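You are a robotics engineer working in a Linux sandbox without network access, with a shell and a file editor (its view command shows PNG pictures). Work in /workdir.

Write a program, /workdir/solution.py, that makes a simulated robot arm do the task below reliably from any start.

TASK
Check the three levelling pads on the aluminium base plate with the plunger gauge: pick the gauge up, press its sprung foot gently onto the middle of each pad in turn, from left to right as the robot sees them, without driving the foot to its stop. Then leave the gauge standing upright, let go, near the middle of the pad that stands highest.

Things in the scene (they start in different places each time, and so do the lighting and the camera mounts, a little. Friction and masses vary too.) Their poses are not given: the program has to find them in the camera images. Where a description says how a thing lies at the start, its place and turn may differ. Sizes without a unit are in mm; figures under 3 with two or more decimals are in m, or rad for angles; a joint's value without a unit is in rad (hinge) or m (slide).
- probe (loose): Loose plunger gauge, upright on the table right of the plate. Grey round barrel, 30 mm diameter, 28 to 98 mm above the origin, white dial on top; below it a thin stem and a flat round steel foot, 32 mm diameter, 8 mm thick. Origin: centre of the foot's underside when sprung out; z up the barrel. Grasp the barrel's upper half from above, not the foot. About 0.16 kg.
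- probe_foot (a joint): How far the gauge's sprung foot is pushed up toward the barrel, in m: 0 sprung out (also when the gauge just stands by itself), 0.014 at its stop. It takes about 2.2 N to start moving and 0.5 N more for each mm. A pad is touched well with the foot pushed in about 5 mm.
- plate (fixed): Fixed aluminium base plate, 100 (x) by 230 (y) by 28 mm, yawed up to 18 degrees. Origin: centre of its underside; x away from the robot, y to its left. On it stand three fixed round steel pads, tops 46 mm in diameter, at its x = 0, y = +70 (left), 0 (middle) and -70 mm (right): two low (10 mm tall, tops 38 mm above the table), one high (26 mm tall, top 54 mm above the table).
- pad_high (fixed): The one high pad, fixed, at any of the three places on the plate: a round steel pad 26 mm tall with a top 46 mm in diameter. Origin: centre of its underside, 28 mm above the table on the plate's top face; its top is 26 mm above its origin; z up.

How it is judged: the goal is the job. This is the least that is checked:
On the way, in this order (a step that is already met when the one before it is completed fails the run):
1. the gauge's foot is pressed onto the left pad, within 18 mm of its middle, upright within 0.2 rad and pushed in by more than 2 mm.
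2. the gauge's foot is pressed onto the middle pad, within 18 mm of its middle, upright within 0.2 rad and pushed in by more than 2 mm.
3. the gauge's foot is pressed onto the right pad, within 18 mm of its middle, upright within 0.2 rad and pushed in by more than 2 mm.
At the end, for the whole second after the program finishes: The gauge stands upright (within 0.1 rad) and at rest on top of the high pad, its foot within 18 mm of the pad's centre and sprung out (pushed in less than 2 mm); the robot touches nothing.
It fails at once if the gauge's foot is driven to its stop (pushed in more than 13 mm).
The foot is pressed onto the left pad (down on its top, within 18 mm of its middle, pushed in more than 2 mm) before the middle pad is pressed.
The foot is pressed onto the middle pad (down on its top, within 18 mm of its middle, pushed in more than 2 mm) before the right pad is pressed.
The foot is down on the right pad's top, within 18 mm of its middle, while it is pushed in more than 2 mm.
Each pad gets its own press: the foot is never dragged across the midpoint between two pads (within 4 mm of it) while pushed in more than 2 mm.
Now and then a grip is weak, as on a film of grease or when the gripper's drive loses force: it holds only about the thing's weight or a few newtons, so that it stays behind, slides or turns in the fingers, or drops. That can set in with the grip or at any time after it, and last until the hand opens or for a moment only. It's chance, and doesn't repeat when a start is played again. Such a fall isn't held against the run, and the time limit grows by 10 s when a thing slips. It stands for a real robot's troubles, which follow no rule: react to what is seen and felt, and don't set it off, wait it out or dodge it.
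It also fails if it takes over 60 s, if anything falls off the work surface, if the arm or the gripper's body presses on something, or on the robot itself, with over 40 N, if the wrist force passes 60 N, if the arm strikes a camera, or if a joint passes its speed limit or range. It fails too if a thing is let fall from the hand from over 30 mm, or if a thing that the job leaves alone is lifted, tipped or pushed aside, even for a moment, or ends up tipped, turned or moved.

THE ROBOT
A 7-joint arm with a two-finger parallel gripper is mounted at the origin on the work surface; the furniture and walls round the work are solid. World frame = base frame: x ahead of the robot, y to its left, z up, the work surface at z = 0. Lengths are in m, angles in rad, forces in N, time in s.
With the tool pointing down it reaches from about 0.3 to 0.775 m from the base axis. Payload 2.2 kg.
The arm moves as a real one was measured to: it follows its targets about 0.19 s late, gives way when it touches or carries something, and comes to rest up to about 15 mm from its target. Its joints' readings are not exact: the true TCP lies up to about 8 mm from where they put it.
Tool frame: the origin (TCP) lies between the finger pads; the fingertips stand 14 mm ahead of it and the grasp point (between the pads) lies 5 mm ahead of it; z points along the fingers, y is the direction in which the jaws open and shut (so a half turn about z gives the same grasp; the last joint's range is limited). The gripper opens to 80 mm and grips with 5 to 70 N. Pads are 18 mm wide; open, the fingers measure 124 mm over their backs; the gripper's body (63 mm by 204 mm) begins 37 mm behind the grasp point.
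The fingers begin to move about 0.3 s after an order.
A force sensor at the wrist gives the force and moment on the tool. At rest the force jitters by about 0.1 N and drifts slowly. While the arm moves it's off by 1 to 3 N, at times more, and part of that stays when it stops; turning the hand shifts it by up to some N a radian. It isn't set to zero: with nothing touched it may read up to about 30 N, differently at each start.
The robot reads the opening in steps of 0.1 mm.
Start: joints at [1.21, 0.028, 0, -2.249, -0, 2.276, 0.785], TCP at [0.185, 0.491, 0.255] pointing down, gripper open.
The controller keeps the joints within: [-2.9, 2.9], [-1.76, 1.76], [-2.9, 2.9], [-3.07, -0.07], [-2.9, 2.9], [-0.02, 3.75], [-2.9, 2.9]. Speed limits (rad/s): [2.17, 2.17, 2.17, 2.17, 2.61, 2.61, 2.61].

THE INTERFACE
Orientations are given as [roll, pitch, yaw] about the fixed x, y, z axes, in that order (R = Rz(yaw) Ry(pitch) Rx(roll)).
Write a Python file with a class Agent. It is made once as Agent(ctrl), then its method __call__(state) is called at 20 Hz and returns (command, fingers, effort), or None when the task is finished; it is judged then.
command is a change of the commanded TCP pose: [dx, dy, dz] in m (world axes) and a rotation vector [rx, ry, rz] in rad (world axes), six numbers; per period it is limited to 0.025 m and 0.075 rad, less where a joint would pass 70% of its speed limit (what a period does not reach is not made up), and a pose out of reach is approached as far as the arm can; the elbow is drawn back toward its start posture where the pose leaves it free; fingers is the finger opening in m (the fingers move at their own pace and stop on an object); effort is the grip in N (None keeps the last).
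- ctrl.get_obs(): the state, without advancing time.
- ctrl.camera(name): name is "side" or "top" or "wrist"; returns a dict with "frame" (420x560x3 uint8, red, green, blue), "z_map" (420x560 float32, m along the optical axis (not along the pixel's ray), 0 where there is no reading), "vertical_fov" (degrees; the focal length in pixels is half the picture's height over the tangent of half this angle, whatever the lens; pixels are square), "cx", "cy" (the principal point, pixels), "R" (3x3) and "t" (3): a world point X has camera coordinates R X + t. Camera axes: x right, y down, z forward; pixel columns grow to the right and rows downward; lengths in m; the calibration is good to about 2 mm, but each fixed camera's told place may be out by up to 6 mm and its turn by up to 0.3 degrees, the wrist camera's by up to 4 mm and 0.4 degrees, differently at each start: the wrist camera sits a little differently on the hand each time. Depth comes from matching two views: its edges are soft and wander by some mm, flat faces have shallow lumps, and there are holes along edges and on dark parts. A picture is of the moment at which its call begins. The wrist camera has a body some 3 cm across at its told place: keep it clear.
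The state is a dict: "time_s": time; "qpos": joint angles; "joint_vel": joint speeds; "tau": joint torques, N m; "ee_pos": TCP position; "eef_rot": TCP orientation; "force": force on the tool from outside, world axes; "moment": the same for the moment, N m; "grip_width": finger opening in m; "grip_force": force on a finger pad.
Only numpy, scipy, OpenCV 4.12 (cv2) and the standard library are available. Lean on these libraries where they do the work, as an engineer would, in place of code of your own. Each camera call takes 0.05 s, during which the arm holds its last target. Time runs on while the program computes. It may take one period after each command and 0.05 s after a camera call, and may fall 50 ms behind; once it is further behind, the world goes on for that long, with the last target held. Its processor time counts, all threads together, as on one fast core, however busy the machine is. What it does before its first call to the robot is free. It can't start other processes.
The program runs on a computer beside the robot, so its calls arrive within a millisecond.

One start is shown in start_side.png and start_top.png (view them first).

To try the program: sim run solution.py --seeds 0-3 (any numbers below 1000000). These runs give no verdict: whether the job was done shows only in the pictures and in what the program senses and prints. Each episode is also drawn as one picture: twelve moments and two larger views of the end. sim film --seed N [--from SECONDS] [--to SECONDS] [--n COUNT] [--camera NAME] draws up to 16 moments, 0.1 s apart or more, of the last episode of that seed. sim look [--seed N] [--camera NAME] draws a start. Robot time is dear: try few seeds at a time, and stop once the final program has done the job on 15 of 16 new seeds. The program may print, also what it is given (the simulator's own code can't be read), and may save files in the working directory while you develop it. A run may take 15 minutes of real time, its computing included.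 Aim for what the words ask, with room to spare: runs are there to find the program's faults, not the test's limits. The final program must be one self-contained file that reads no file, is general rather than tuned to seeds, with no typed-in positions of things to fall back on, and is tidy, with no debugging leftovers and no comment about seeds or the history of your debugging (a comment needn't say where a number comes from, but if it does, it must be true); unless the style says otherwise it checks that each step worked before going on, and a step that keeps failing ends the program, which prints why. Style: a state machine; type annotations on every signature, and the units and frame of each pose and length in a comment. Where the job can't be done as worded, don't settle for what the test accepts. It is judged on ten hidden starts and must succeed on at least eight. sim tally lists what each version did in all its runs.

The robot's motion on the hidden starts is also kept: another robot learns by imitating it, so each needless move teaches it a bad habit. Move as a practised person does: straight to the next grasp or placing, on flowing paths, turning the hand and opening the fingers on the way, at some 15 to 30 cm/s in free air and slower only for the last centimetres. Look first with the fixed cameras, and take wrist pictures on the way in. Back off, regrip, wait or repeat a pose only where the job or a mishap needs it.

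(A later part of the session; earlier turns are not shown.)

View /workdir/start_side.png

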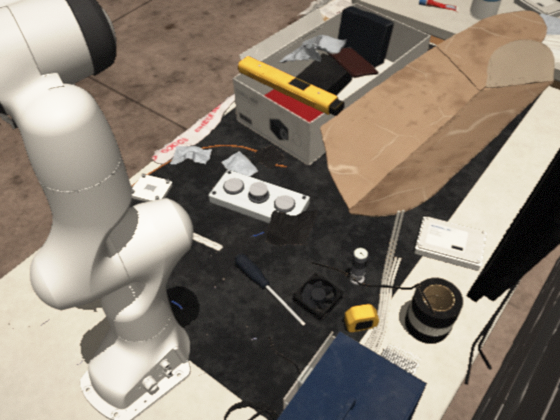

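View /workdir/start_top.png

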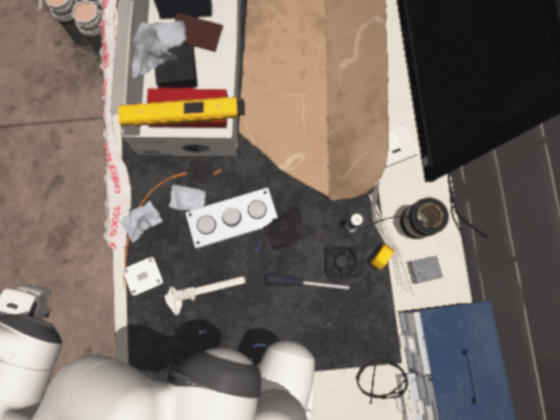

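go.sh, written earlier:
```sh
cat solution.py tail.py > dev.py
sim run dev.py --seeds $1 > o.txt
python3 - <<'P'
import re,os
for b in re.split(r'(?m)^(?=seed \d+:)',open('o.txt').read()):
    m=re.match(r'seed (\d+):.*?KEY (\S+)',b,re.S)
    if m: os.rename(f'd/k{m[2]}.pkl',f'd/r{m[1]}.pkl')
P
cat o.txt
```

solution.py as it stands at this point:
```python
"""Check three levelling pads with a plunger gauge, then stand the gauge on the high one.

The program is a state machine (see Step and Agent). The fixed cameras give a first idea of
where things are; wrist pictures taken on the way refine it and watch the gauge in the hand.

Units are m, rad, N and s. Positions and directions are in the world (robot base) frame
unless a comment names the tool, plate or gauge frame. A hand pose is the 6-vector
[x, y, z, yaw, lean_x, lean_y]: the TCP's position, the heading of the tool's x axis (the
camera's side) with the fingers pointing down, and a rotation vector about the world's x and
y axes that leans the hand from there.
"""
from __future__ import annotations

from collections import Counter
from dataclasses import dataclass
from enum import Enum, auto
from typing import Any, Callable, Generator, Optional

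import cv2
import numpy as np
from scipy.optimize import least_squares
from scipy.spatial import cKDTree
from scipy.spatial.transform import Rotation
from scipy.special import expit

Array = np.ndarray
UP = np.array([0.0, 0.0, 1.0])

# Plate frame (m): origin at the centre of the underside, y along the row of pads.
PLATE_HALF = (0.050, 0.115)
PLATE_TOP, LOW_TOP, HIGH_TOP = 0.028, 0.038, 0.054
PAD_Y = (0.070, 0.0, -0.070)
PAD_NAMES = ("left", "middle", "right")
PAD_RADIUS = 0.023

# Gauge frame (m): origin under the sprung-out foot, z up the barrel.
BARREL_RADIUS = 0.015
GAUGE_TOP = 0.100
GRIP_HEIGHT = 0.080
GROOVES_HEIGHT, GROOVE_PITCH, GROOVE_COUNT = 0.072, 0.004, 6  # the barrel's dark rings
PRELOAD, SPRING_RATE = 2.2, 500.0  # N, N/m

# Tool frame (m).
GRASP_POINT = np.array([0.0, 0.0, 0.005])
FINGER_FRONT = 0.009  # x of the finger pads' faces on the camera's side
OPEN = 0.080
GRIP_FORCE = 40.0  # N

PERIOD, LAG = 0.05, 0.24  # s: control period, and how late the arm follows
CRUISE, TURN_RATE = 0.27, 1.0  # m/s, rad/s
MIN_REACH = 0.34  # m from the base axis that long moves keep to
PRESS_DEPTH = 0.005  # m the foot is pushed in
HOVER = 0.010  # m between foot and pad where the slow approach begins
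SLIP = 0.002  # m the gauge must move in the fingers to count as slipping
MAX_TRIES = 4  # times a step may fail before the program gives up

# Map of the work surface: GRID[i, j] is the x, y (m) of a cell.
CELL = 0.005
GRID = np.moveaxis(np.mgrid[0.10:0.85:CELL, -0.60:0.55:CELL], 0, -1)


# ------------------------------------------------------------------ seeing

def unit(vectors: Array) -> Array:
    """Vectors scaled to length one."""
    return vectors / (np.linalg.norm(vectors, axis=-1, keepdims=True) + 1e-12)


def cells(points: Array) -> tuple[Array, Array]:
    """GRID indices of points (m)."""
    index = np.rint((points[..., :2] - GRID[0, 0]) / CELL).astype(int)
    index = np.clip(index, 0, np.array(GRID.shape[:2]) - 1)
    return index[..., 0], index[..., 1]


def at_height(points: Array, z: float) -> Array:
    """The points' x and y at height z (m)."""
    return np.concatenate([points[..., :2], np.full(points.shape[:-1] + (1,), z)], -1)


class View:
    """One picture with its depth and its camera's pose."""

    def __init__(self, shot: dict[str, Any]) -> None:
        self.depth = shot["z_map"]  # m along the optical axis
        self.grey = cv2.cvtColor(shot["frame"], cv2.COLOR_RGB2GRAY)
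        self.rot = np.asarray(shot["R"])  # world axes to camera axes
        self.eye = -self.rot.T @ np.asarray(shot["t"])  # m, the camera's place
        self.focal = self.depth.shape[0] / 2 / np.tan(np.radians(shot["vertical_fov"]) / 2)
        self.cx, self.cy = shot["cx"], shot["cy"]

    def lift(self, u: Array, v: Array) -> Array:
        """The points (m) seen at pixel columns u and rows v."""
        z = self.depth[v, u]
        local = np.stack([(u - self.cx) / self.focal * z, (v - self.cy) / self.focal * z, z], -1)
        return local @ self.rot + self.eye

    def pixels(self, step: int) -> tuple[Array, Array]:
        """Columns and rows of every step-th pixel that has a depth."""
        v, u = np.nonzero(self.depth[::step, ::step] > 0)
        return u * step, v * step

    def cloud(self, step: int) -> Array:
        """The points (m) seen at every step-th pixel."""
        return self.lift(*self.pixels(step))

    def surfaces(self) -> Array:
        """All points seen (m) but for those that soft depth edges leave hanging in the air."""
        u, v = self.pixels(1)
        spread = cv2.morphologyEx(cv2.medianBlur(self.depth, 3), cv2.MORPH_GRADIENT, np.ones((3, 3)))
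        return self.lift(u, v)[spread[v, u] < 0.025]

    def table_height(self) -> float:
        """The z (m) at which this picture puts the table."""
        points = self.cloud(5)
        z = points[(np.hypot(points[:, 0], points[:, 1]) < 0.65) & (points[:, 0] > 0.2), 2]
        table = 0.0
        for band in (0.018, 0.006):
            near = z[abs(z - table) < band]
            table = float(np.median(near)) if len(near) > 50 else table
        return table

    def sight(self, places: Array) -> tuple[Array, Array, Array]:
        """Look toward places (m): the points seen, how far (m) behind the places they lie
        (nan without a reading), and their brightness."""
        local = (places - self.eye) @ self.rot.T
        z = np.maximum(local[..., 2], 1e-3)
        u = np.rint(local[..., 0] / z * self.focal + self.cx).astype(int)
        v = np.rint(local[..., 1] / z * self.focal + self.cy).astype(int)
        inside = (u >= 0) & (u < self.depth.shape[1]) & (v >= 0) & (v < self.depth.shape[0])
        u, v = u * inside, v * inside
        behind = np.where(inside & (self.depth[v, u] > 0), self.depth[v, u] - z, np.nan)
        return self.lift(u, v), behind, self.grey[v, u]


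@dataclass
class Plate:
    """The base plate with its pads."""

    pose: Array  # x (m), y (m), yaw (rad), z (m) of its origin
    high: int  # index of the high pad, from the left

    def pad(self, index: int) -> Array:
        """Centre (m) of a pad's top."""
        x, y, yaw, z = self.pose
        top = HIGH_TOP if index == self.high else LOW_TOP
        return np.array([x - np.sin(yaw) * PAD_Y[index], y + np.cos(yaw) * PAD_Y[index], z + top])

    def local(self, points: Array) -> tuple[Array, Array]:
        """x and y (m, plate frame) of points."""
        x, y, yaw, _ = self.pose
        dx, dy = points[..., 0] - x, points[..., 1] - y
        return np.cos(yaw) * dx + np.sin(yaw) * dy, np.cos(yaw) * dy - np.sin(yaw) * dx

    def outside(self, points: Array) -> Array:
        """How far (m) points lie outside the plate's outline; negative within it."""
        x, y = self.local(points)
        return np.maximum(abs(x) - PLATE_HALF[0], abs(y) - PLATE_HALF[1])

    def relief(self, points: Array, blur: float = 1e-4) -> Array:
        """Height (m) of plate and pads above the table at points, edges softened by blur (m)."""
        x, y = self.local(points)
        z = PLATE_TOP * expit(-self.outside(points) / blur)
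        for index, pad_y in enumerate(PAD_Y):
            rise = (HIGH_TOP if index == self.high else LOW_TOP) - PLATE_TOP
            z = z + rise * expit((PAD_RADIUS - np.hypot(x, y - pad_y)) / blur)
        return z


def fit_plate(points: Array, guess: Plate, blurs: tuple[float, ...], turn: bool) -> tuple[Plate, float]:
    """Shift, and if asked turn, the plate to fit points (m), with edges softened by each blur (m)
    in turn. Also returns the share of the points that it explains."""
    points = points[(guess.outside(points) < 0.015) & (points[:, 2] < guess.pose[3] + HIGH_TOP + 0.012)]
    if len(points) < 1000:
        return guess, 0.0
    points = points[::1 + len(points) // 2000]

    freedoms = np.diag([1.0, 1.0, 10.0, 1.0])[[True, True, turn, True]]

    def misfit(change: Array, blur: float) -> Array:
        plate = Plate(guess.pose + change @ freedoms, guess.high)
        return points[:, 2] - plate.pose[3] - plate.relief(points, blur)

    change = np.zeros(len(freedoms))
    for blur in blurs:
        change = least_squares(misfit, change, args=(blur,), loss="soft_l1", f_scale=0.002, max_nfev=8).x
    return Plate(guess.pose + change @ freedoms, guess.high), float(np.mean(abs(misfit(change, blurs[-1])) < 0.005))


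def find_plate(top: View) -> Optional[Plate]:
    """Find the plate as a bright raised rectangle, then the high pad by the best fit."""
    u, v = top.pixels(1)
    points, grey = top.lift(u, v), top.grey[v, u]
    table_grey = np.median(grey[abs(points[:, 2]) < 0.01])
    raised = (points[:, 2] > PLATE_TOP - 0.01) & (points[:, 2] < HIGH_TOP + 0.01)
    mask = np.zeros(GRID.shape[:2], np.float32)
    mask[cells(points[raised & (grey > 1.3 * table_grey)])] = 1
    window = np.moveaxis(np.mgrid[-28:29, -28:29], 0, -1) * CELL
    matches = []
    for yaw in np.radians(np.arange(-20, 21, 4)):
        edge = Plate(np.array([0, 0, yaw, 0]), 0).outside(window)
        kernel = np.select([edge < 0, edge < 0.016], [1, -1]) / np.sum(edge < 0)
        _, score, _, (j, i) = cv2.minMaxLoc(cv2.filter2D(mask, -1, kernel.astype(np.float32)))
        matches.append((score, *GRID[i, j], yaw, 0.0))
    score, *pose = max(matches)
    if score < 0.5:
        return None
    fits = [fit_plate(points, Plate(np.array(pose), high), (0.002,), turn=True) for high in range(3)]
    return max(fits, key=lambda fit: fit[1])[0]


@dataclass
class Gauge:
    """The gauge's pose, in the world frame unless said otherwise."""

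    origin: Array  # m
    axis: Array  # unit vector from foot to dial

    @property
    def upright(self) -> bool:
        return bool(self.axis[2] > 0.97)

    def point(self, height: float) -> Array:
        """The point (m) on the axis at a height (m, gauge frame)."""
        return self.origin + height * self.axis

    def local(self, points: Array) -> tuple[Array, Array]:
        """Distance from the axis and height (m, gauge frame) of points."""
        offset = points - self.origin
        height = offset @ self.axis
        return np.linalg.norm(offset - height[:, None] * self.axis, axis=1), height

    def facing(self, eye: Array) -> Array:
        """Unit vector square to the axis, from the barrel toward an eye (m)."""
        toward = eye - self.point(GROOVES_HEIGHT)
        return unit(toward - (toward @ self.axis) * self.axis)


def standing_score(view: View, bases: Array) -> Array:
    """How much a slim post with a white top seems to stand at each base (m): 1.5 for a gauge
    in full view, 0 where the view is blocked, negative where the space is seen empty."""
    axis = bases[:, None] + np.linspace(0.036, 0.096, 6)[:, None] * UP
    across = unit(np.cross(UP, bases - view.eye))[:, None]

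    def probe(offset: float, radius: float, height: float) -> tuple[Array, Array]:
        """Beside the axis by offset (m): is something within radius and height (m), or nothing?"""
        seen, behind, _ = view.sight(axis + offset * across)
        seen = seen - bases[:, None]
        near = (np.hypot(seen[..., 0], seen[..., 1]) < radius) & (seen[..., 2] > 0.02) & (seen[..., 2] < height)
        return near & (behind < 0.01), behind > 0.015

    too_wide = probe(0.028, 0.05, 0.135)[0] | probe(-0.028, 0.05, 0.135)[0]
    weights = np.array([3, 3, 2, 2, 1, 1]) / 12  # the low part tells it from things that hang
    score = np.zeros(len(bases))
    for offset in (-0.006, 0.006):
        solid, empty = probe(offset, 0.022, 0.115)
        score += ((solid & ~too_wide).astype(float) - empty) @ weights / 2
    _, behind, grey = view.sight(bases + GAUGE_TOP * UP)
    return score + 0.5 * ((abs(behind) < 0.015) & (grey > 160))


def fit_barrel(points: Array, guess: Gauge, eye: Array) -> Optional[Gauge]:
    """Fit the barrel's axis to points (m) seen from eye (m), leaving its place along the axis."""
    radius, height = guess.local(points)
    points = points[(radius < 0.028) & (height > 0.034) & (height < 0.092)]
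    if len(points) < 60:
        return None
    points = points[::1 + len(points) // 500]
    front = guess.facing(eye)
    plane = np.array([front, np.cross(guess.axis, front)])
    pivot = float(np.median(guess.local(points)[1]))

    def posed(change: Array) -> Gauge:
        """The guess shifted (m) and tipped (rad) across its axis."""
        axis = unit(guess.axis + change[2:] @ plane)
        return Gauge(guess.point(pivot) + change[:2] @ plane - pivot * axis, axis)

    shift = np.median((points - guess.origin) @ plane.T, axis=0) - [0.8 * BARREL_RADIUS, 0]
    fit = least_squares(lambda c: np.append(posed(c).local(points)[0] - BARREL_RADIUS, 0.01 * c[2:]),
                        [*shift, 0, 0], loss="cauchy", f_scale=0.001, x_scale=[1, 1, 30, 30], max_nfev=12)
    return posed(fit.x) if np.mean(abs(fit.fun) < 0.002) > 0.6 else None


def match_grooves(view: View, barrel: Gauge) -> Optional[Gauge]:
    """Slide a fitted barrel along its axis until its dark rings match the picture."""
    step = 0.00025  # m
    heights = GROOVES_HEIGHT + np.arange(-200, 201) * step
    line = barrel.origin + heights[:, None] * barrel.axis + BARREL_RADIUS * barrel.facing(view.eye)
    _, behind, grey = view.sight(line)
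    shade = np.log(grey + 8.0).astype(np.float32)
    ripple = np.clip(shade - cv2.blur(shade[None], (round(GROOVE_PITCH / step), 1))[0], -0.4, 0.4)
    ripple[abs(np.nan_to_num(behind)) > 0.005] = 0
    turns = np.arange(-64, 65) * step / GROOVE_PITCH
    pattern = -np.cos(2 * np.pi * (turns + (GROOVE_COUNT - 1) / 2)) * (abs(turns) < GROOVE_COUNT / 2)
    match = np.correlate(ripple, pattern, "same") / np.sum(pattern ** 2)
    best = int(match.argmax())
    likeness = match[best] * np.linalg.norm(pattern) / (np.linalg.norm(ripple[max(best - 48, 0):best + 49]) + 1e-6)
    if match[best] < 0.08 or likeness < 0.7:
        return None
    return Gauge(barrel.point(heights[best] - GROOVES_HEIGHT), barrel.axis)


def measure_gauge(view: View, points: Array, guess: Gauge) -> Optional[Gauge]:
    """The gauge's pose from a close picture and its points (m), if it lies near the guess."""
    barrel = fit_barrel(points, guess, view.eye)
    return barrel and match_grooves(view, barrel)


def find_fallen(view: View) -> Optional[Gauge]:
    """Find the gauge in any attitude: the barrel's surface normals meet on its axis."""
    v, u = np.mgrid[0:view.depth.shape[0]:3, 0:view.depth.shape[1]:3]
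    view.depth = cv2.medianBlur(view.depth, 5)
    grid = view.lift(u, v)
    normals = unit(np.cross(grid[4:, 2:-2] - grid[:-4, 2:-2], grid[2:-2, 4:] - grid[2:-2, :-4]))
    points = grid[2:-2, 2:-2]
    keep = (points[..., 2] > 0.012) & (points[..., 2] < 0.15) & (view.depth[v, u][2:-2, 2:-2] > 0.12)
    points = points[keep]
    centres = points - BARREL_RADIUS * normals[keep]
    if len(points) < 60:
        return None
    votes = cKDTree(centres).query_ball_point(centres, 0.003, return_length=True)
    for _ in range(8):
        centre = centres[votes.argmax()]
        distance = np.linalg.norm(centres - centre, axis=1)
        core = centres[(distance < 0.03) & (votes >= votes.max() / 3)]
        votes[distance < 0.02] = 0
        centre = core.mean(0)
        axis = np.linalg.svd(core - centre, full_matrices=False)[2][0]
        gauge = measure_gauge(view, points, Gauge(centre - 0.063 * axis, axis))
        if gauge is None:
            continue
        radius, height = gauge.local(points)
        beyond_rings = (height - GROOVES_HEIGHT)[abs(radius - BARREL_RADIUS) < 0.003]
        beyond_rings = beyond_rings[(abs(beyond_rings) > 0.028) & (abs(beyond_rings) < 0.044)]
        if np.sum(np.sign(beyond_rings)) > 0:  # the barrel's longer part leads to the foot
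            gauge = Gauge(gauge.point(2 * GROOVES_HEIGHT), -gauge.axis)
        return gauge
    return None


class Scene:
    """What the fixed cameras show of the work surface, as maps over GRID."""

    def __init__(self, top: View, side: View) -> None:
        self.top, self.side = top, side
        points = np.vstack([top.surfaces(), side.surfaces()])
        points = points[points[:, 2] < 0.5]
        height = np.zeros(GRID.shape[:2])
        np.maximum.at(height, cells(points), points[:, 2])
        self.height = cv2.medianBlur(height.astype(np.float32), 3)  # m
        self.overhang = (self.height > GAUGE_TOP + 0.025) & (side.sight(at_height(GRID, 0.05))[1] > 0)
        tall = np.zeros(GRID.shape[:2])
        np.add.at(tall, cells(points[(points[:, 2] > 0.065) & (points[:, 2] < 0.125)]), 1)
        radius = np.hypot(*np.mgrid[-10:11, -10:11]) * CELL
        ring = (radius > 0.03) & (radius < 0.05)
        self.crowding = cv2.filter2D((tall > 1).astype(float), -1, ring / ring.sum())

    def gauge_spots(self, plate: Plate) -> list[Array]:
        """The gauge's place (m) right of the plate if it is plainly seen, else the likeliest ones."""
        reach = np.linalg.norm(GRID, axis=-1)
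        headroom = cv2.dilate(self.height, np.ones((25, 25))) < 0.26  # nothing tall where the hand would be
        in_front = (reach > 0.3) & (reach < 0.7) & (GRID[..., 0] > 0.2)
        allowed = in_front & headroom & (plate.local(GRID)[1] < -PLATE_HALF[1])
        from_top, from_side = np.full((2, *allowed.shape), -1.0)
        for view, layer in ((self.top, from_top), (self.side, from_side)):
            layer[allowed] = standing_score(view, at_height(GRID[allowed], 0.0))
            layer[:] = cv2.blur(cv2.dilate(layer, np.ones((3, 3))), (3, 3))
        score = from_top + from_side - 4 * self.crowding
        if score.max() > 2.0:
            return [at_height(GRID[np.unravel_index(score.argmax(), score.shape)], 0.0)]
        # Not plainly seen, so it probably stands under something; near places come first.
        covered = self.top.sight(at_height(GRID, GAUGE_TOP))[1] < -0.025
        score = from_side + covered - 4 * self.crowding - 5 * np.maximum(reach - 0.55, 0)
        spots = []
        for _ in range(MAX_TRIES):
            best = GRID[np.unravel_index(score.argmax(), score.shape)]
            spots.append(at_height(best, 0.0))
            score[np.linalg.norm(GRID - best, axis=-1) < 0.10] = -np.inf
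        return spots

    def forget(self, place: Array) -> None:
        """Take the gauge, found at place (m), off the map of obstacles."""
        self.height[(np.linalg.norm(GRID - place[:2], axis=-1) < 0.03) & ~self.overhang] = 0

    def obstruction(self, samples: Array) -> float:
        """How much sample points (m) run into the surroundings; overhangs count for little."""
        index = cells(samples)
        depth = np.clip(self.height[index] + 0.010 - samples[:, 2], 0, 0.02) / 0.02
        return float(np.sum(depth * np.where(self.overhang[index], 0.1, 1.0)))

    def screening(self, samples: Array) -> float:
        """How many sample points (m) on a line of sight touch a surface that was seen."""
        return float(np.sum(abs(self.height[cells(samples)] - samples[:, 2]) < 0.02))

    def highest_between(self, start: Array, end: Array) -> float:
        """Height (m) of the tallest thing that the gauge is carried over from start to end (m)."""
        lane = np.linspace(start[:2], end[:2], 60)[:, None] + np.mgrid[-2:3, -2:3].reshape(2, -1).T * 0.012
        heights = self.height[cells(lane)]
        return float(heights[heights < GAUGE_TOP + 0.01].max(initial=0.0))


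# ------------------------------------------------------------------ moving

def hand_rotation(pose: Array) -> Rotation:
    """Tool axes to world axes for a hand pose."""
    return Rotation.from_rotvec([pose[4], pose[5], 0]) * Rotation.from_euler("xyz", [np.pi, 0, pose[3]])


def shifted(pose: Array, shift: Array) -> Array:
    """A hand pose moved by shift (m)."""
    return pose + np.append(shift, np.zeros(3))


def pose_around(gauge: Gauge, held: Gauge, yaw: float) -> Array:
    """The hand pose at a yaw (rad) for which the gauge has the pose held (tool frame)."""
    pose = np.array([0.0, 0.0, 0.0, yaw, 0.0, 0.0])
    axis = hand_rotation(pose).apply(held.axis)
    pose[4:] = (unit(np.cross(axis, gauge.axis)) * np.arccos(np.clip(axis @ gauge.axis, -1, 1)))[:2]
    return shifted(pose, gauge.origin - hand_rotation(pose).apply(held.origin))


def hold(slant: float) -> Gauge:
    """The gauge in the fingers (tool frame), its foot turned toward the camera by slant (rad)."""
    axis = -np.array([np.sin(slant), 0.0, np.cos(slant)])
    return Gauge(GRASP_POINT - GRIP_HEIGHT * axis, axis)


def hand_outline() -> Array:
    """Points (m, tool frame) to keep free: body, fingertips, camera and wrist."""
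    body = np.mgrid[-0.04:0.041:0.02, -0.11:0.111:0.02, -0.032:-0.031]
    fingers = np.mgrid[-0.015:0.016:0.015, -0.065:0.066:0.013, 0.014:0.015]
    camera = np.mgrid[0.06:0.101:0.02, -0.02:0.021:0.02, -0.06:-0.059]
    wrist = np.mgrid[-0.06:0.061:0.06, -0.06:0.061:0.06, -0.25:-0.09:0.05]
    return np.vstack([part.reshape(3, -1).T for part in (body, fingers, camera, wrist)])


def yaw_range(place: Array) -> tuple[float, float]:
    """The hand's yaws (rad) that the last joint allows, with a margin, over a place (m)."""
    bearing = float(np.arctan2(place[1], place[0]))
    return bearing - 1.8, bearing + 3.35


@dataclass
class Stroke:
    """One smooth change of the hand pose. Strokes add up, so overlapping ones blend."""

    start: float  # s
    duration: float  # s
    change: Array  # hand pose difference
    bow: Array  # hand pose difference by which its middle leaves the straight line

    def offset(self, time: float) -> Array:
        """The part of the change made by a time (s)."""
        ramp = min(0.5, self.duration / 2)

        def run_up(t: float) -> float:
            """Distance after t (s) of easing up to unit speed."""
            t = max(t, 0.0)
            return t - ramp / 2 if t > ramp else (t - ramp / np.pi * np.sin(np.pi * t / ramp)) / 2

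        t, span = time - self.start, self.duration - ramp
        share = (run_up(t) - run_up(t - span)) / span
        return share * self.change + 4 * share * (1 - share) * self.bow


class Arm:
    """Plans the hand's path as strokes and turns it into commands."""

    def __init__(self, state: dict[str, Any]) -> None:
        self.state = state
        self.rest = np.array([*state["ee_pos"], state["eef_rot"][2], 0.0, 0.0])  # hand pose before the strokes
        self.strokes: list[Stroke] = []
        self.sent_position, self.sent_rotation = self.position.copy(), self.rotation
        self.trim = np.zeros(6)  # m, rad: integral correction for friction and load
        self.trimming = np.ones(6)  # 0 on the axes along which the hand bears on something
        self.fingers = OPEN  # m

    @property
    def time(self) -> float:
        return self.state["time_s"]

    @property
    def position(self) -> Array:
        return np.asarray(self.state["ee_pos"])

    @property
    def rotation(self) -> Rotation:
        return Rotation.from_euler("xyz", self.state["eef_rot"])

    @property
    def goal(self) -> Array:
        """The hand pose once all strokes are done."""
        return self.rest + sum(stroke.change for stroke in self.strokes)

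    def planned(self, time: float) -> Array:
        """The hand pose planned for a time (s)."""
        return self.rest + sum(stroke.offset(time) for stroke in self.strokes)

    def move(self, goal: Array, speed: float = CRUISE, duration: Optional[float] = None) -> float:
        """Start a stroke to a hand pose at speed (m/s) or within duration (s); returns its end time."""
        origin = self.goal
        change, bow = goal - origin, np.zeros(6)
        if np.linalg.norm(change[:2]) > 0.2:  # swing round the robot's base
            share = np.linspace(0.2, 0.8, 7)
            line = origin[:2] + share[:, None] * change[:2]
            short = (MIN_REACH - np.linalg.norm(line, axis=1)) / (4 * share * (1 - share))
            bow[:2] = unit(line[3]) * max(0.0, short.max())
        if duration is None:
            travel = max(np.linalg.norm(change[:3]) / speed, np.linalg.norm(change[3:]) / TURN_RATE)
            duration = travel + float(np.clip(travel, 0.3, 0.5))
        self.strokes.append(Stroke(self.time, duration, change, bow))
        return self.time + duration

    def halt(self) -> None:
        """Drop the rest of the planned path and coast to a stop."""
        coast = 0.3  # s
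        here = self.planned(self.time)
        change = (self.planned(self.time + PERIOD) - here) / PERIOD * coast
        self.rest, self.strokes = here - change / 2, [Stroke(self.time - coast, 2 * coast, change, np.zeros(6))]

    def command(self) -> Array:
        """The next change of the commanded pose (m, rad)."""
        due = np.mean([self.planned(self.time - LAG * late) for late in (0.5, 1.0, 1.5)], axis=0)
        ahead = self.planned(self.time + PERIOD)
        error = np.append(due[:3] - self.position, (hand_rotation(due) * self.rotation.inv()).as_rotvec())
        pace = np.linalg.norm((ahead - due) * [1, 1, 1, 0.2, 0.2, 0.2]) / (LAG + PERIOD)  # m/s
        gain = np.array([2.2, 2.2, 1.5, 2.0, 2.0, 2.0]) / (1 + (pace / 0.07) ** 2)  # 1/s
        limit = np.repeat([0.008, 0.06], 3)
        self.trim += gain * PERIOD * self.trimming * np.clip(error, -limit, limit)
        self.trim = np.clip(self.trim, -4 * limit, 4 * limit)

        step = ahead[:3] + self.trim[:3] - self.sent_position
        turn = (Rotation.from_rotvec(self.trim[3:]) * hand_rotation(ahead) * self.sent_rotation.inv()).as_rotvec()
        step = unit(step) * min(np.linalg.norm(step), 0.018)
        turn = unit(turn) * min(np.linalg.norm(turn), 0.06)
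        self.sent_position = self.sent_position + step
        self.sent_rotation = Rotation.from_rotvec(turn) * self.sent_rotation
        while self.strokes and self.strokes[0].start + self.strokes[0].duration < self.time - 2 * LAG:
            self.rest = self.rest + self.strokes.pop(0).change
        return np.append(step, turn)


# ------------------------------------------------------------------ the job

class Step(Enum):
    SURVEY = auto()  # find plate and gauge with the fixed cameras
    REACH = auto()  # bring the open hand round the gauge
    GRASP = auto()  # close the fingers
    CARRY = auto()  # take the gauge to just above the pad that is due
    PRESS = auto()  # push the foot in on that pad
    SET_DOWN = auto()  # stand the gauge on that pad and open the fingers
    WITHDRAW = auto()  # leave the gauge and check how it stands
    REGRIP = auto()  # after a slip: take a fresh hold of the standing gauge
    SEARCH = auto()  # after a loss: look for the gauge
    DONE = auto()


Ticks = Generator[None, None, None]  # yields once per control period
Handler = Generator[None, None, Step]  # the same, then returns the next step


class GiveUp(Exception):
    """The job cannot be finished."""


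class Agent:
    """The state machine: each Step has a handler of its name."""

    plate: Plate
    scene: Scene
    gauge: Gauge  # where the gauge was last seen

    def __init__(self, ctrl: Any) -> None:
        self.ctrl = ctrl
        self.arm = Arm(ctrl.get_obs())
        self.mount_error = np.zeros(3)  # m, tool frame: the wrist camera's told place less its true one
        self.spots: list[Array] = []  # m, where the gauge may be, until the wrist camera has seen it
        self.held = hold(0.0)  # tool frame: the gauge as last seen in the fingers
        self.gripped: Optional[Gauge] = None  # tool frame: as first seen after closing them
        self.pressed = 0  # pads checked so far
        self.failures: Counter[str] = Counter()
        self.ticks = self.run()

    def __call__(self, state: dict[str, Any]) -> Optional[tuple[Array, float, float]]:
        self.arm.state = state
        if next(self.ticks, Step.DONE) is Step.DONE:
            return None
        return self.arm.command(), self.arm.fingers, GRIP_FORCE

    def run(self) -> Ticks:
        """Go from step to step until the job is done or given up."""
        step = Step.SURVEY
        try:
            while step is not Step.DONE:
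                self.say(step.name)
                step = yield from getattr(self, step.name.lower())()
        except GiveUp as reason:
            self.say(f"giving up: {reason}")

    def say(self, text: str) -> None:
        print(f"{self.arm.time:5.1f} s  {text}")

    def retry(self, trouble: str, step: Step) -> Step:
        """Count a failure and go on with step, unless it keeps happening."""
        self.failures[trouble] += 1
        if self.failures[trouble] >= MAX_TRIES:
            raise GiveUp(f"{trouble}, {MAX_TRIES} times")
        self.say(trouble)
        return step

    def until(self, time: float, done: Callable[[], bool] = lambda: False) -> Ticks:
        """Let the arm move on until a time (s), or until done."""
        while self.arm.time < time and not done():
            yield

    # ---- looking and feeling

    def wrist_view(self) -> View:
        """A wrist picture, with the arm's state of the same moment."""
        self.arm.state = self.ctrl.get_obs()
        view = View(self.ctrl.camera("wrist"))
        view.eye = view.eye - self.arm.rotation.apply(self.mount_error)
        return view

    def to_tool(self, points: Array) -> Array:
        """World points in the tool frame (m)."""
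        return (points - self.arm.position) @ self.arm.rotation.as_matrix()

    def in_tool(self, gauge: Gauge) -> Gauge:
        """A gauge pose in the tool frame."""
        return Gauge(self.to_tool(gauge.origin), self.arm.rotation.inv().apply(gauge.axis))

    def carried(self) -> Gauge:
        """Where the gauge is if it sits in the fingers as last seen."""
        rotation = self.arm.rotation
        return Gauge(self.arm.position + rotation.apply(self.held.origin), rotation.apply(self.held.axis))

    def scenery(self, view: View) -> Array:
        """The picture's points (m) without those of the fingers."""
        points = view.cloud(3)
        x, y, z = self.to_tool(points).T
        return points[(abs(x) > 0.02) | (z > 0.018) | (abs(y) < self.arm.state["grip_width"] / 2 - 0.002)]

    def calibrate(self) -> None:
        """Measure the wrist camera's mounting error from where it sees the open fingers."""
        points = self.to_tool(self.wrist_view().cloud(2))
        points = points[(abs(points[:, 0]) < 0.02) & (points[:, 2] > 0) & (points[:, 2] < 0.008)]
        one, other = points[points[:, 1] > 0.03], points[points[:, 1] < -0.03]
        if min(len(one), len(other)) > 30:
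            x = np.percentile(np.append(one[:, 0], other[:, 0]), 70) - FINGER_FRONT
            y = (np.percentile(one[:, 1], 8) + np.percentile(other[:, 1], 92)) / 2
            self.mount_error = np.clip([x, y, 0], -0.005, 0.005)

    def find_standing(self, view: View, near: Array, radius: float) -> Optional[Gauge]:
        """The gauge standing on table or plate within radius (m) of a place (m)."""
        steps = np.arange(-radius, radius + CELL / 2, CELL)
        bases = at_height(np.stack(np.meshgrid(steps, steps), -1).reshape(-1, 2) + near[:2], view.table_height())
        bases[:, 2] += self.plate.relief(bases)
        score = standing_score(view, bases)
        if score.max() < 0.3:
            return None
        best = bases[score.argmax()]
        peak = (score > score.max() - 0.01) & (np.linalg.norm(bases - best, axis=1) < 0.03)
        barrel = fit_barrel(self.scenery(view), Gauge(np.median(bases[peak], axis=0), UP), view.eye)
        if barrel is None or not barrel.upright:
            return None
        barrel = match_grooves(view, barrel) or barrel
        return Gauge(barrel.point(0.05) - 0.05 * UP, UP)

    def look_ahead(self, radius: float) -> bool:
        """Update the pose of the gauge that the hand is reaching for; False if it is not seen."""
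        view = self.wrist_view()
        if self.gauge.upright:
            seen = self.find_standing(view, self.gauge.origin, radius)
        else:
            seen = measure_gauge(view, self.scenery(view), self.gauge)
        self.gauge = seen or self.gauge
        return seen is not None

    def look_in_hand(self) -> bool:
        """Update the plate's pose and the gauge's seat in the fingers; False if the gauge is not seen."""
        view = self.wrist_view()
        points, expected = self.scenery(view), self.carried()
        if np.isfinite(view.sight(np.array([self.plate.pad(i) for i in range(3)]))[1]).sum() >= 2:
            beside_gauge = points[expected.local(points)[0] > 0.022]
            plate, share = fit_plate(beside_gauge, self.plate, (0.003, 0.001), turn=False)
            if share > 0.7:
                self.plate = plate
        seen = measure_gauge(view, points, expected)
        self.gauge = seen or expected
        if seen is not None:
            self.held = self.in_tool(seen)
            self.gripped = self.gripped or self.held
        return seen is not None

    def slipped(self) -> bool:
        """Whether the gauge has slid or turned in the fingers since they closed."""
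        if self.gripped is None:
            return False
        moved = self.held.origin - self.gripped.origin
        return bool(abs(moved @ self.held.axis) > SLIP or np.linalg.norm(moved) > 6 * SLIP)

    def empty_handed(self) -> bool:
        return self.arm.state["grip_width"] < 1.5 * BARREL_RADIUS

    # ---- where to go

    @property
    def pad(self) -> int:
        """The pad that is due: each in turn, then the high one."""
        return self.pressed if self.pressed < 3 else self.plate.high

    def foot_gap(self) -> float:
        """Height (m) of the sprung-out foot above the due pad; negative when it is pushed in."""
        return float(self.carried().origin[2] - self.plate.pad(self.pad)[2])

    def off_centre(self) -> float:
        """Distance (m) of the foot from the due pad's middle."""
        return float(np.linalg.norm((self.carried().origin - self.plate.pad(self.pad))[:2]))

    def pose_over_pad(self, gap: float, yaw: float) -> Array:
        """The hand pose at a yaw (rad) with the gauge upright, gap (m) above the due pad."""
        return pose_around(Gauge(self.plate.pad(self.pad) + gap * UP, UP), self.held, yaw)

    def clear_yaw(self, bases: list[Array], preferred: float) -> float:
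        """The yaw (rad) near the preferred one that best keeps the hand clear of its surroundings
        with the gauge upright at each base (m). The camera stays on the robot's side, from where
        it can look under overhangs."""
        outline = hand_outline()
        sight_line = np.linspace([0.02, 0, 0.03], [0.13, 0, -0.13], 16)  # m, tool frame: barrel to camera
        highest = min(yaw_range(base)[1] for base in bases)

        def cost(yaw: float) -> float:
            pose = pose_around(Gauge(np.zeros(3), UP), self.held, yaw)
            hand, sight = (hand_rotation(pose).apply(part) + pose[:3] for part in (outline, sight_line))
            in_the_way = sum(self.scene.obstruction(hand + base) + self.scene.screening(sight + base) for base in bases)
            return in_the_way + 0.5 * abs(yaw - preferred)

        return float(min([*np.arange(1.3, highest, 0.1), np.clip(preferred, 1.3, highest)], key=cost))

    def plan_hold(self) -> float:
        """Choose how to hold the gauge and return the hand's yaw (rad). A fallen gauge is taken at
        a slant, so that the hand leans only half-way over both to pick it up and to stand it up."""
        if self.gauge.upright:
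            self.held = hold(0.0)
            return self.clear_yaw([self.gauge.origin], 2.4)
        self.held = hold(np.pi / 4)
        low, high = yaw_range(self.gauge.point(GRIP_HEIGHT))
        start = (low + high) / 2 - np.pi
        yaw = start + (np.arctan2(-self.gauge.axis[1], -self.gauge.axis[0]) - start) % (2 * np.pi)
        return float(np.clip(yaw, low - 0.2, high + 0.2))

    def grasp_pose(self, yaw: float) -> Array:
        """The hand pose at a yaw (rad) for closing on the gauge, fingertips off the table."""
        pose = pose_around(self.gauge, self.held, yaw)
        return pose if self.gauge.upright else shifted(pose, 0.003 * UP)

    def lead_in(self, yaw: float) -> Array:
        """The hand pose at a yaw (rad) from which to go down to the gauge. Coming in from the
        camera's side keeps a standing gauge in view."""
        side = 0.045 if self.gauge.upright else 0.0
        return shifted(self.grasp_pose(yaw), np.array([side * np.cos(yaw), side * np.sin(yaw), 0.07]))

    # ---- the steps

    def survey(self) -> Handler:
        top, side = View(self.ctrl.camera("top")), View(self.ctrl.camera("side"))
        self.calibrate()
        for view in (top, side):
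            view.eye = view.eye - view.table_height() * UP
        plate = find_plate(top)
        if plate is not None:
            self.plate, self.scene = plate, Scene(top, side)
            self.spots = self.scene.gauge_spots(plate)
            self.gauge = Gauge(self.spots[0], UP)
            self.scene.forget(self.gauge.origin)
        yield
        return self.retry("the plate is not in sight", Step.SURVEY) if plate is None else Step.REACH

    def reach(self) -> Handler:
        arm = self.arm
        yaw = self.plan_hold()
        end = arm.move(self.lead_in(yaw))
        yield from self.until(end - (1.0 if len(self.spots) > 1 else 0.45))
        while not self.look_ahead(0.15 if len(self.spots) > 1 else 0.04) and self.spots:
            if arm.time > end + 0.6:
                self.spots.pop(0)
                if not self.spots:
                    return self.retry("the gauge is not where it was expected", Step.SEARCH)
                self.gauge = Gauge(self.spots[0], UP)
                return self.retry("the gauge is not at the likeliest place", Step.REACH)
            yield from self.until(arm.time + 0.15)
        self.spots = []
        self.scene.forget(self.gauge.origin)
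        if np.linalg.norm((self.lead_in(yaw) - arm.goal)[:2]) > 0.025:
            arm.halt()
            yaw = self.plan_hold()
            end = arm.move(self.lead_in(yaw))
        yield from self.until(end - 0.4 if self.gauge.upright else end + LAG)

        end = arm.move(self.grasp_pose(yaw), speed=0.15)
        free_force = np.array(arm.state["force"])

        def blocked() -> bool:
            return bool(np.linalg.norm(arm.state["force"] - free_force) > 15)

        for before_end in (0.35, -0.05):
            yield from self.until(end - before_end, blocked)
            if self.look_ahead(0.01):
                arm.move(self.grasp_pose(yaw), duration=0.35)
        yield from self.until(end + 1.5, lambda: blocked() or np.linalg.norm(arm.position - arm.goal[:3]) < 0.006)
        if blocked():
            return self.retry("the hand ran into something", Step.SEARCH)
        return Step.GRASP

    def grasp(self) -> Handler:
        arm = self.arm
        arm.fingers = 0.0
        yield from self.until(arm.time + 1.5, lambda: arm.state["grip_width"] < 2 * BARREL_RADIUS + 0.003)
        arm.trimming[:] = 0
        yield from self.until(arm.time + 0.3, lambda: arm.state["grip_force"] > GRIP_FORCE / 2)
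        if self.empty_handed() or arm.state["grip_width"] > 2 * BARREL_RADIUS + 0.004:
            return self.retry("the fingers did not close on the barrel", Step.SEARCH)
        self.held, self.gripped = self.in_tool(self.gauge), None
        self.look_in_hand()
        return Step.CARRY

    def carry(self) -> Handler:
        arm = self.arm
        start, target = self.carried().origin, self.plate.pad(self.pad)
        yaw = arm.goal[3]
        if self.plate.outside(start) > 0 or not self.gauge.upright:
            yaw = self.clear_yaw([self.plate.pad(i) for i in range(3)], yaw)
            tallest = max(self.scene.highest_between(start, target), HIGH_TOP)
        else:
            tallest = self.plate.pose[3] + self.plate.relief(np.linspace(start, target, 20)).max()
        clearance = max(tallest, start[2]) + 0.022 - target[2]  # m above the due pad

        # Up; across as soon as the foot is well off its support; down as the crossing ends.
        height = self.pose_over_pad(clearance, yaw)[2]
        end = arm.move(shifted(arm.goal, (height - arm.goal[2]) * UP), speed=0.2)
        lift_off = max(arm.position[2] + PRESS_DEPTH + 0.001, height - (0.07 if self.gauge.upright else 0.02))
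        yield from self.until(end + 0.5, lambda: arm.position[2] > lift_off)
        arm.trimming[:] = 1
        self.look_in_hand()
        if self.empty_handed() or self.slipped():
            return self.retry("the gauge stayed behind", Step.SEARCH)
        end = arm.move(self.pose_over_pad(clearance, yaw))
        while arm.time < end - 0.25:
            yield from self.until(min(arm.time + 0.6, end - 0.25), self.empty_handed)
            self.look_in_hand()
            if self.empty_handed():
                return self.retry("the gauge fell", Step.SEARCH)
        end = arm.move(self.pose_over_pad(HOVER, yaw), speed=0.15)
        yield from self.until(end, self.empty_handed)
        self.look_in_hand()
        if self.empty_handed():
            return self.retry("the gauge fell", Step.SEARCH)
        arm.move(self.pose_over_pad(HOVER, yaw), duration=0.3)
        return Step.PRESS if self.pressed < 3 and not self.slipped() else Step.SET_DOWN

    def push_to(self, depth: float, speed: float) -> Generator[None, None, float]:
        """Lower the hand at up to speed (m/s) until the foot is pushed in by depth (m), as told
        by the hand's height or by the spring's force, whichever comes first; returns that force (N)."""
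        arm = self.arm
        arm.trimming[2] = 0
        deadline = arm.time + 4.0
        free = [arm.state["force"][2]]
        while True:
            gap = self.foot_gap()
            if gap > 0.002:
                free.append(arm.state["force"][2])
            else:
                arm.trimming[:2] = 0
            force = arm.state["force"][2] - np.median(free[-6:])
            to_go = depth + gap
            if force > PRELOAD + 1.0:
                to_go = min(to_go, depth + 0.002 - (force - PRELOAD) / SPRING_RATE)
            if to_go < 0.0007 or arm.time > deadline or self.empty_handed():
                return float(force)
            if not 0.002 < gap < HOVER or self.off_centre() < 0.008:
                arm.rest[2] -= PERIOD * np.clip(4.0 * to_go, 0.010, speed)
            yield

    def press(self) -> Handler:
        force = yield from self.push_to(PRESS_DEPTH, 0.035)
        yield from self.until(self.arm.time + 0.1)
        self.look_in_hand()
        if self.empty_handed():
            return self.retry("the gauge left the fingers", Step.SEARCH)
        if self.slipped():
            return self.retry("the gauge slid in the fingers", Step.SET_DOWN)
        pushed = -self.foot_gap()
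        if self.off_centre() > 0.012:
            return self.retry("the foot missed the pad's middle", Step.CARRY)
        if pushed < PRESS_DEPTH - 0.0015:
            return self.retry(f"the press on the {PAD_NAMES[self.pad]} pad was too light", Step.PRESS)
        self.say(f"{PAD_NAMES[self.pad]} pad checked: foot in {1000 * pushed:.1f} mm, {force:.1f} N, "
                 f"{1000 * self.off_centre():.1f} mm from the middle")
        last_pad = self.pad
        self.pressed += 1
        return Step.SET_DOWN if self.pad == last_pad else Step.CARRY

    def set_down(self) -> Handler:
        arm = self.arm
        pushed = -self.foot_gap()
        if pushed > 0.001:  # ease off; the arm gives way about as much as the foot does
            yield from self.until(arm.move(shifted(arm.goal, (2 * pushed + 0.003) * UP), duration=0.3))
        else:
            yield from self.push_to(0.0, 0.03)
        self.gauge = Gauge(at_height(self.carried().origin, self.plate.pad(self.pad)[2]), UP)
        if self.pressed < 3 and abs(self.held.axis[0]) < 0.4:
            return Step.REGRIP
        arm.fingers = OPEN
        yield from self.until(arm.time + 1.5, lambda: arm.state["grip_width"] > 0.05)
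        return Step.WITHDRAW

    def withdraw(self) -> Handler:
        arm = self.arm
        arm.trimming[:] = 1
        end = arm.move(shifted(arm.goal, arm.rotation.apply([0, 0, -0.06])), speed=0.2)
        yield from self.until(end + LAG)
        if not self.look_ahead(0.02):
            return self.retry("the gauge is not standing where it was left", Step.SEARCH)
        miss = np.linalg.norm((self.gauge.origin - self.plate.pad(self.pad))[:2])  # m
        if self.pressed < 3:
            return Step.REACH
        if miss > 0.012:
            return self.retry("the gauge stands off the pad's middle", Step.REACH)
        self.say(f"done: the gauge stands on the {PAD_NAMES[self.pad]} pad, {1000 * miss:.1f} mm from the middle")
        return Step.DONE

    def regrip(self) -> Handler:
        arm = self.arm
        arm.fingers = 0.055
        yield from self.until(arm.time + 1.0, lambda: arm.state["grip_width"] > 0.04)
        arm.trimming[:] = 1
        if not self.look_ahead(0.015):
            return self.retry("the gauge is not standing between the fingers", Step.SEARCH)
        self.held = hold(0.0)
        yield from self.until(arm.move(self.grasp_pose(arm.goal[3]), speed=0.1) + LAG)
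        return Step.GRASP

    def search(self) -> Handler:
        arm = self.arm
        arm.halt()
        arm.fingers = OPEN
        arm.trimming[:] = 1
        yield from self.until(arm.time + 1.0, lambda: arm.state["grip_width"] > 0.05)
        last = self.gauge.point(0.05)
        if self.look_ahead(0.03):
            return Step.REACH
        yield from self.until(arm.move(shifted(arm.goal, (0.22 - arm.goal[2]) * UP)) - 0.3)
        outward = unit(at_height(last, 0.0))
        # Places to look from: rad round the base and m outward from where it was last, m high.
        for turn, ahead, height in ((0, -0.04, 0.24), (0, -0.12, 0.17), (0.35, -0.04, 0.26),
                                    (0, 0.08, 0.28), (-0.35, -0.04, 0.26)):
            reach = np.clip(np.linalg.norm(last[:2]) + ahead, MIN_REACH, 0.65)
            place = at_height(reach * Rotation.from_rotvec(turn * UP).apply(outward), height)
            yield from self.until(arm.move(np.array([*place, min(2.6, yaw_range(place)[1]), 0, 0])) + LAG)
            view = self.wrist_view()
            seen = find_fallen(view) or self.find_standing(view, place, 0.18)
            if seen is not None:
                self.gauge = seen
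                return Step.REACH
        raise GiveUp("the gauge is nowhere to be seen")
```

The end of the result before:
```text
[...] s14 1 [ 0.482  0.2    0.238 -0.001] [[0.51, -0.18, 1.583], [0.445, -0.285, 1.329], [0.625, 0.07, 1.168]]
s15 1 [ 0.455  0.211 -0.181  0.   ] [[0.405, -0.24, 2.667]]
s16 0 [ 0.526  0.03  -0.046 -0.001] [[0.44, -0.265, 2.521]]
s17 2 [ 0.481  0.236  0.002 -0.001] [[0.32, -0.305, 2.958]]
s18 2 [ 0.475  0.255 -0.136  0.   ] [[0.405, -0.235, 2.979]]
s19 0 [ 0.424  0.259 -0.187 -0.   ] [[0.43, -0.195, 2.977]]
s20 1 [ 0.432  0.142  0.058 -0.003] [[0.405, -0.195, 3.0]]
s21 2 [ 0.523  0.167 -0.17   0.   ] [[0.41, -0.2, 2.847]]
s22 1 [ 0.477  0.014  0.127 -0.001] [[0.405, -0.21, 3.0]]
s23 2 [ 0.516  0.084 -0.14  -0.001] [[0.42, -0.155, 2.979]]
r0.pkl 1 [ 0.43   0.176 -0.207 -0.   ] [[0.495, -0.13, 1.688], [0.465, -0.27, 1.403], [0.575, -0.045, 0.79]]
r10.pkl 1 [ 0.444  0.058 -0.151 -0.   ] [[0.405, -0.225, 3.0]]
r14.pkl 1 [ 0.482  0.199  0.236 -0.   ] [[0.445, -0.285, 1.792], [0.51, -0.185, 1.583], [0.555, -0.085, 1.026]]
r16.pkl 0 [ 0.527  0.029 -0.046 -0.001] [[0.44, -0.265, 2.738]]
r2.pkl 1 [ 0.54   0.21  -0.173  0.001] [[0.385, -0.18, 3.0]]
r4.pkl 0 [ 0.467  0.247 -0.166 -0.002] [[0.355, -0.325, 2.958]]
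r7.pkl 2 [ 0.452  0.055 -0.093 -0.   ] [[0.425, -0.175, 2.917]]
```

```bash
cd /workdir; sed -i 's/(2 \* pushed + 0.003) \* UP), duration=0.3))/(2 * pushed + 0.007) * UP), duration=0.4))/; s/# ease off; the arm gives way about as much as the foot does/# ease off; the arm itself gives way and has friction/' solution.py
cat > drop.py <<'E'

_B=Agent
class Agent(_B):
    t0=None;td=None
    def __call__(s,st):
        r=super().__call__(st)
        if r is None: return r
        if s.t0 is None and st['grip_force']>20: s.t0=st['time_s']
        if s.t0 is not None and DELAY<st['time_s']-s.t0<DELAY+.2: return r[0],.04,r[2]
        return r
E
sed -e 's/cat solution.py tail.py > dev.py/(cat solution.py tail.py; echo "DELAY=$2"; cat drop.py) > dev.py/' go.sh > god.sh; bash god.sh 2,13,20 1.2 | grep -v -E "KEY"
```

```text
seed 2: ran (16.65 s, 0.25 s of it while the program computed)
  peaks (forces smoothed over 0.04 s; joint_speed as a share of its limit): {'wrist_N': 2.58, 'joint_speed': 0.67}
  printed:
      0.0 s  SURVEY
      0.3 s  REACH
          ahead 2.88 False [ 385. -180.    0.] [0. 0. 1.]
          ahead 3.03 True [ 389.4 -194.4    2.7] [0. 0. 1.]
          ahead 3.78 True [ 390.8 -193.4    2.2] [0. 0. 1.]
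          ahead 4.18 True [ 391.7 -192.4    2. ] [0. 0. 1.]
      4.6 s  GRASP
          hand 5.43 True [ 1.   1.6 81.9] [ 0.01 -0.02 -1.  ] plate [ 539.9  210.2 -173.5    1.1] gap -36.8 g 29.6 30 yaw 2.50
      5.4 s  CARRY
          hand 6.13 True [ 0.9  1.8 81.9] [ 0.01 -0.02 -1.  ] plate [ 539.9  210.2 -173.5    1.1] gap 3.7 g 29.3 40 yaw 2.50
          hand 6.73 True [ 0.8  1.9 82.1] [ 0.01 -0.03 -1.  ] plate [ 539.9  210.2 -173.5    1.1] gap 70.3 g 29.3 40 yaw 2.50
          hand 7.33 False [ 0.8  1.9 82.1] [ 0.01 -0.03 -1.  ] plate [ 539.9  210.2 -173.5    1.1] gap 76.8 g 24.2 0 yaw 2.50
          hand 7.43 False [ 0.8  1.9 82.1] [ 0.01 -0.03 -1.  ] plate [ 539.9  210.2 -173.5    1.1] gap 77.5 g 14.4 0 yaw 2.50
      7.4 s  the gauge fell
      7.4 s  SEARCH
          ahead 8.33 False [465.8  26.5 116.6] [-0.05  0.    1.  ]
     15.2 s  giving up: the gauge is nowhere to be seen
seed 13: ran (43.7 s, 0.55 s of it while the program computed)
  peaks (forces smoothed over 0.04 s; joint_speed as a share of its limit): {'wrist_N': 49.56, 'joint_speed': 0.7}
  printed:
      0.0 s  SURVEY
      0.3 s  REACH
          ahead 2.92 True [ 411.7 -178.1    4.3] [0. 0. 1.]
          ahead 3.73 True [ 413.1 -176.8    3.7] [0. 0. 1.]
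          ahead 4.12 True [ 414.2 -176.     4.1] [0. 0. 1.]
      4.4 s  GRASP
          hand 5.28 True [ 1.2  1.7 81. ] [ 0.   -0.02 -1.  ] plate [538.9  63.8 -71.6  -0.2] gap -49.4 g 29.6 30 yaw 2.80
      5.3 s  CARRY
          hand 5.97 True [ 1.2  2.  81. ] [ 0.   -0.03 -1.  ] plate [538.9  63.8 -71.6  -0.2] gap -6.2 g 29.3 40 yaw 2.80
          hand 6.58 True [ 1.1  2.1 81. ] [ 0.   -0.03 -1.  ] plate [538.9  63.8 -71.6  -0.2] gap 57.2 g 29.3 40 yaw 2.70
          hand 7.17 False [ 1.1  2.1 81. ] [ 0.   -0.03 -1.  ] plate [540.   54.7 -71.6   3.9] gap 61.3 g 29.1 0 yaw 2.70
          hand 7.28 False [ 1.1  2.1 81. ] [ 0.   -0.03 -1.  ] plate [539.4  54.8 -71.6   4.2] gap 61.0 g 19.3 0 yaw 2.70
      7.3 s  the gauge fell
      7.3 s  SEARCH
          ahead 8.18 False [501.9  39.2 119.3] [-0.04 -0.01  1.  ]
      9.5 s  REACH
          ahead 12.38 True [418.2  12.5  17.9] [-1.    0.08 -0.01]
          ahead 13.62 False [418.2  12.5  17.9] [-1.    0.08 -0.01]
          ahead 14.03 False [418.2  12.5  17.9] [-1.    0.08 -0.01]
     15.5 s  GRASP
     16.6 s  the fingers did not close on the barrel
     16.6 s  SEARCH
          ahead 17.48 False [418.2  12.5  17.9] [-1.    0.08 -0.01]
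     25.5 s  REACH
          ahead 26.38 False [633.8  68.7   5.5] [0. 0. 1.]
          ahead 26.73 True [634.8  74.    4.7] [0. 0. 1.]
          ahead 26.77 False [634.8  74.    4.7] [0. 0. 1.]
     26.9 s  the hand ran into something
     26.9 s  SEARCH
          ahead 26.88 False [634.8  74.    4.7] [0. 0. 1.]
     32.9 s  REACH
          ahead 33.70 False [660.1  35.1   6. ] [0. 0. 1.]
          ahead 34.20 True [642.1  37.9   9.5] [0. 0. 1.]
          ahead 34.25 False [642.1  37.9   9.5] [0. 0. 1.]
     34.5 s  the hand ran into something
     34.5 s  SEARCH
          ahead 34.45 False [642.1  37.9   9.5] [0. 0. 1.]
     36.5 s  REACH
          ahead 37.76 False [635.7  59.9   5.8] [0. 0. 1.]
          ahead 37.96 False [635.7  59.9   5.8] [0. 0. 1.]
          ahead 38.01 False [635.7  59.9   5.8] [0. 0. 1.]
     38.0 s  the hand ran into something
     38.0 s  SEARCH
          ahead 38.06 False [635.7  59.9   5.8] [0. 0. 1.]
     40.3 s  REACH
          ahead 41.56 False [633.5  64.4   6.1] [0. 0. 1.]
          ahead 41.71 False [633.5  64.4   6.1] [0. 0. 1.]
          ahead 41.76 False [633.5  64.4   6.1] [0. 0. 1.]
     42.2 s  giving up: the hand ran into something, 4 times
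seed 20: ran (16.16 s, 0.26 s of it while the program computed)
  peaks (forces smoothed over 0.04 s; joint_speed as a share of its limit): {'wrist_N': 2.59, 'joint_speed': 0.65}
  printed:
      0.0 s  SURVEY
      0.3 s  REACH
          ahead 3.02 True [ 407.8 -201.     1.7] [0. 0. 1.]
          ahead 3.83 True [ 409.  -199.2    4.1] [0. 0. 1.]
          ahead 4.22 True [ 409.7 -198.     4.2] [0. 0. 1.]
      4.5 s  GRASP
          hand 5.33 True [ 1.   1.1 81.5] [ 0.01 -0.01 -1.  ] plate [430.9 141.3  66.3  -2.8] gap -31.0 g 29.6 30 yaw 2.80
      5.3 s  CARRY
          hand 6.03 True [ 1.   0.9 81.3] [ 0.01 -0.01 -1.  ] plate [430.9 141.3  66.3  -2.8] gap 13.2 g 29.3 40 yaw 2.80
          hand 6.62 True [ 1.   1.1 81.5] [ 0.01 -0.01 -1.  ] plate [430.9 141.3  66.3  -2.8] gap 71.2 g 29.3 40 yaw 2.80
          hand 7.22 False [ 1.   1.1 81.5] [ 0.01 -0.01 -1.  ] plate [439.6 139.8  66.3   2.4] gap 68.5 g 29.1 0 yaw 2.80
          hand 7.33 False [ 1.   1.1 81.5] [ 0.01 -0.01 -1.  ] plate [439.6 140.2  66.3   2.6] gap 68.4 g 19.3 0 yaw 2.80
      7.3 s  the gauge fell
      7.3 s  SEARCH
          ahead 8.22 False [425.8  35.5 109.1] [-0.03  0.01  1.  ]
     14.7 s  giving up: the gauge is nowhere to be seen
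seed 2 drawn, picture: /workdir/pics/film_37_2.png
seed 13 drawn, picture: /workdir/pics/film_37_13.png
seed 20 drawn, picture: /workdir/pics/film_37_20.png
3 run
```

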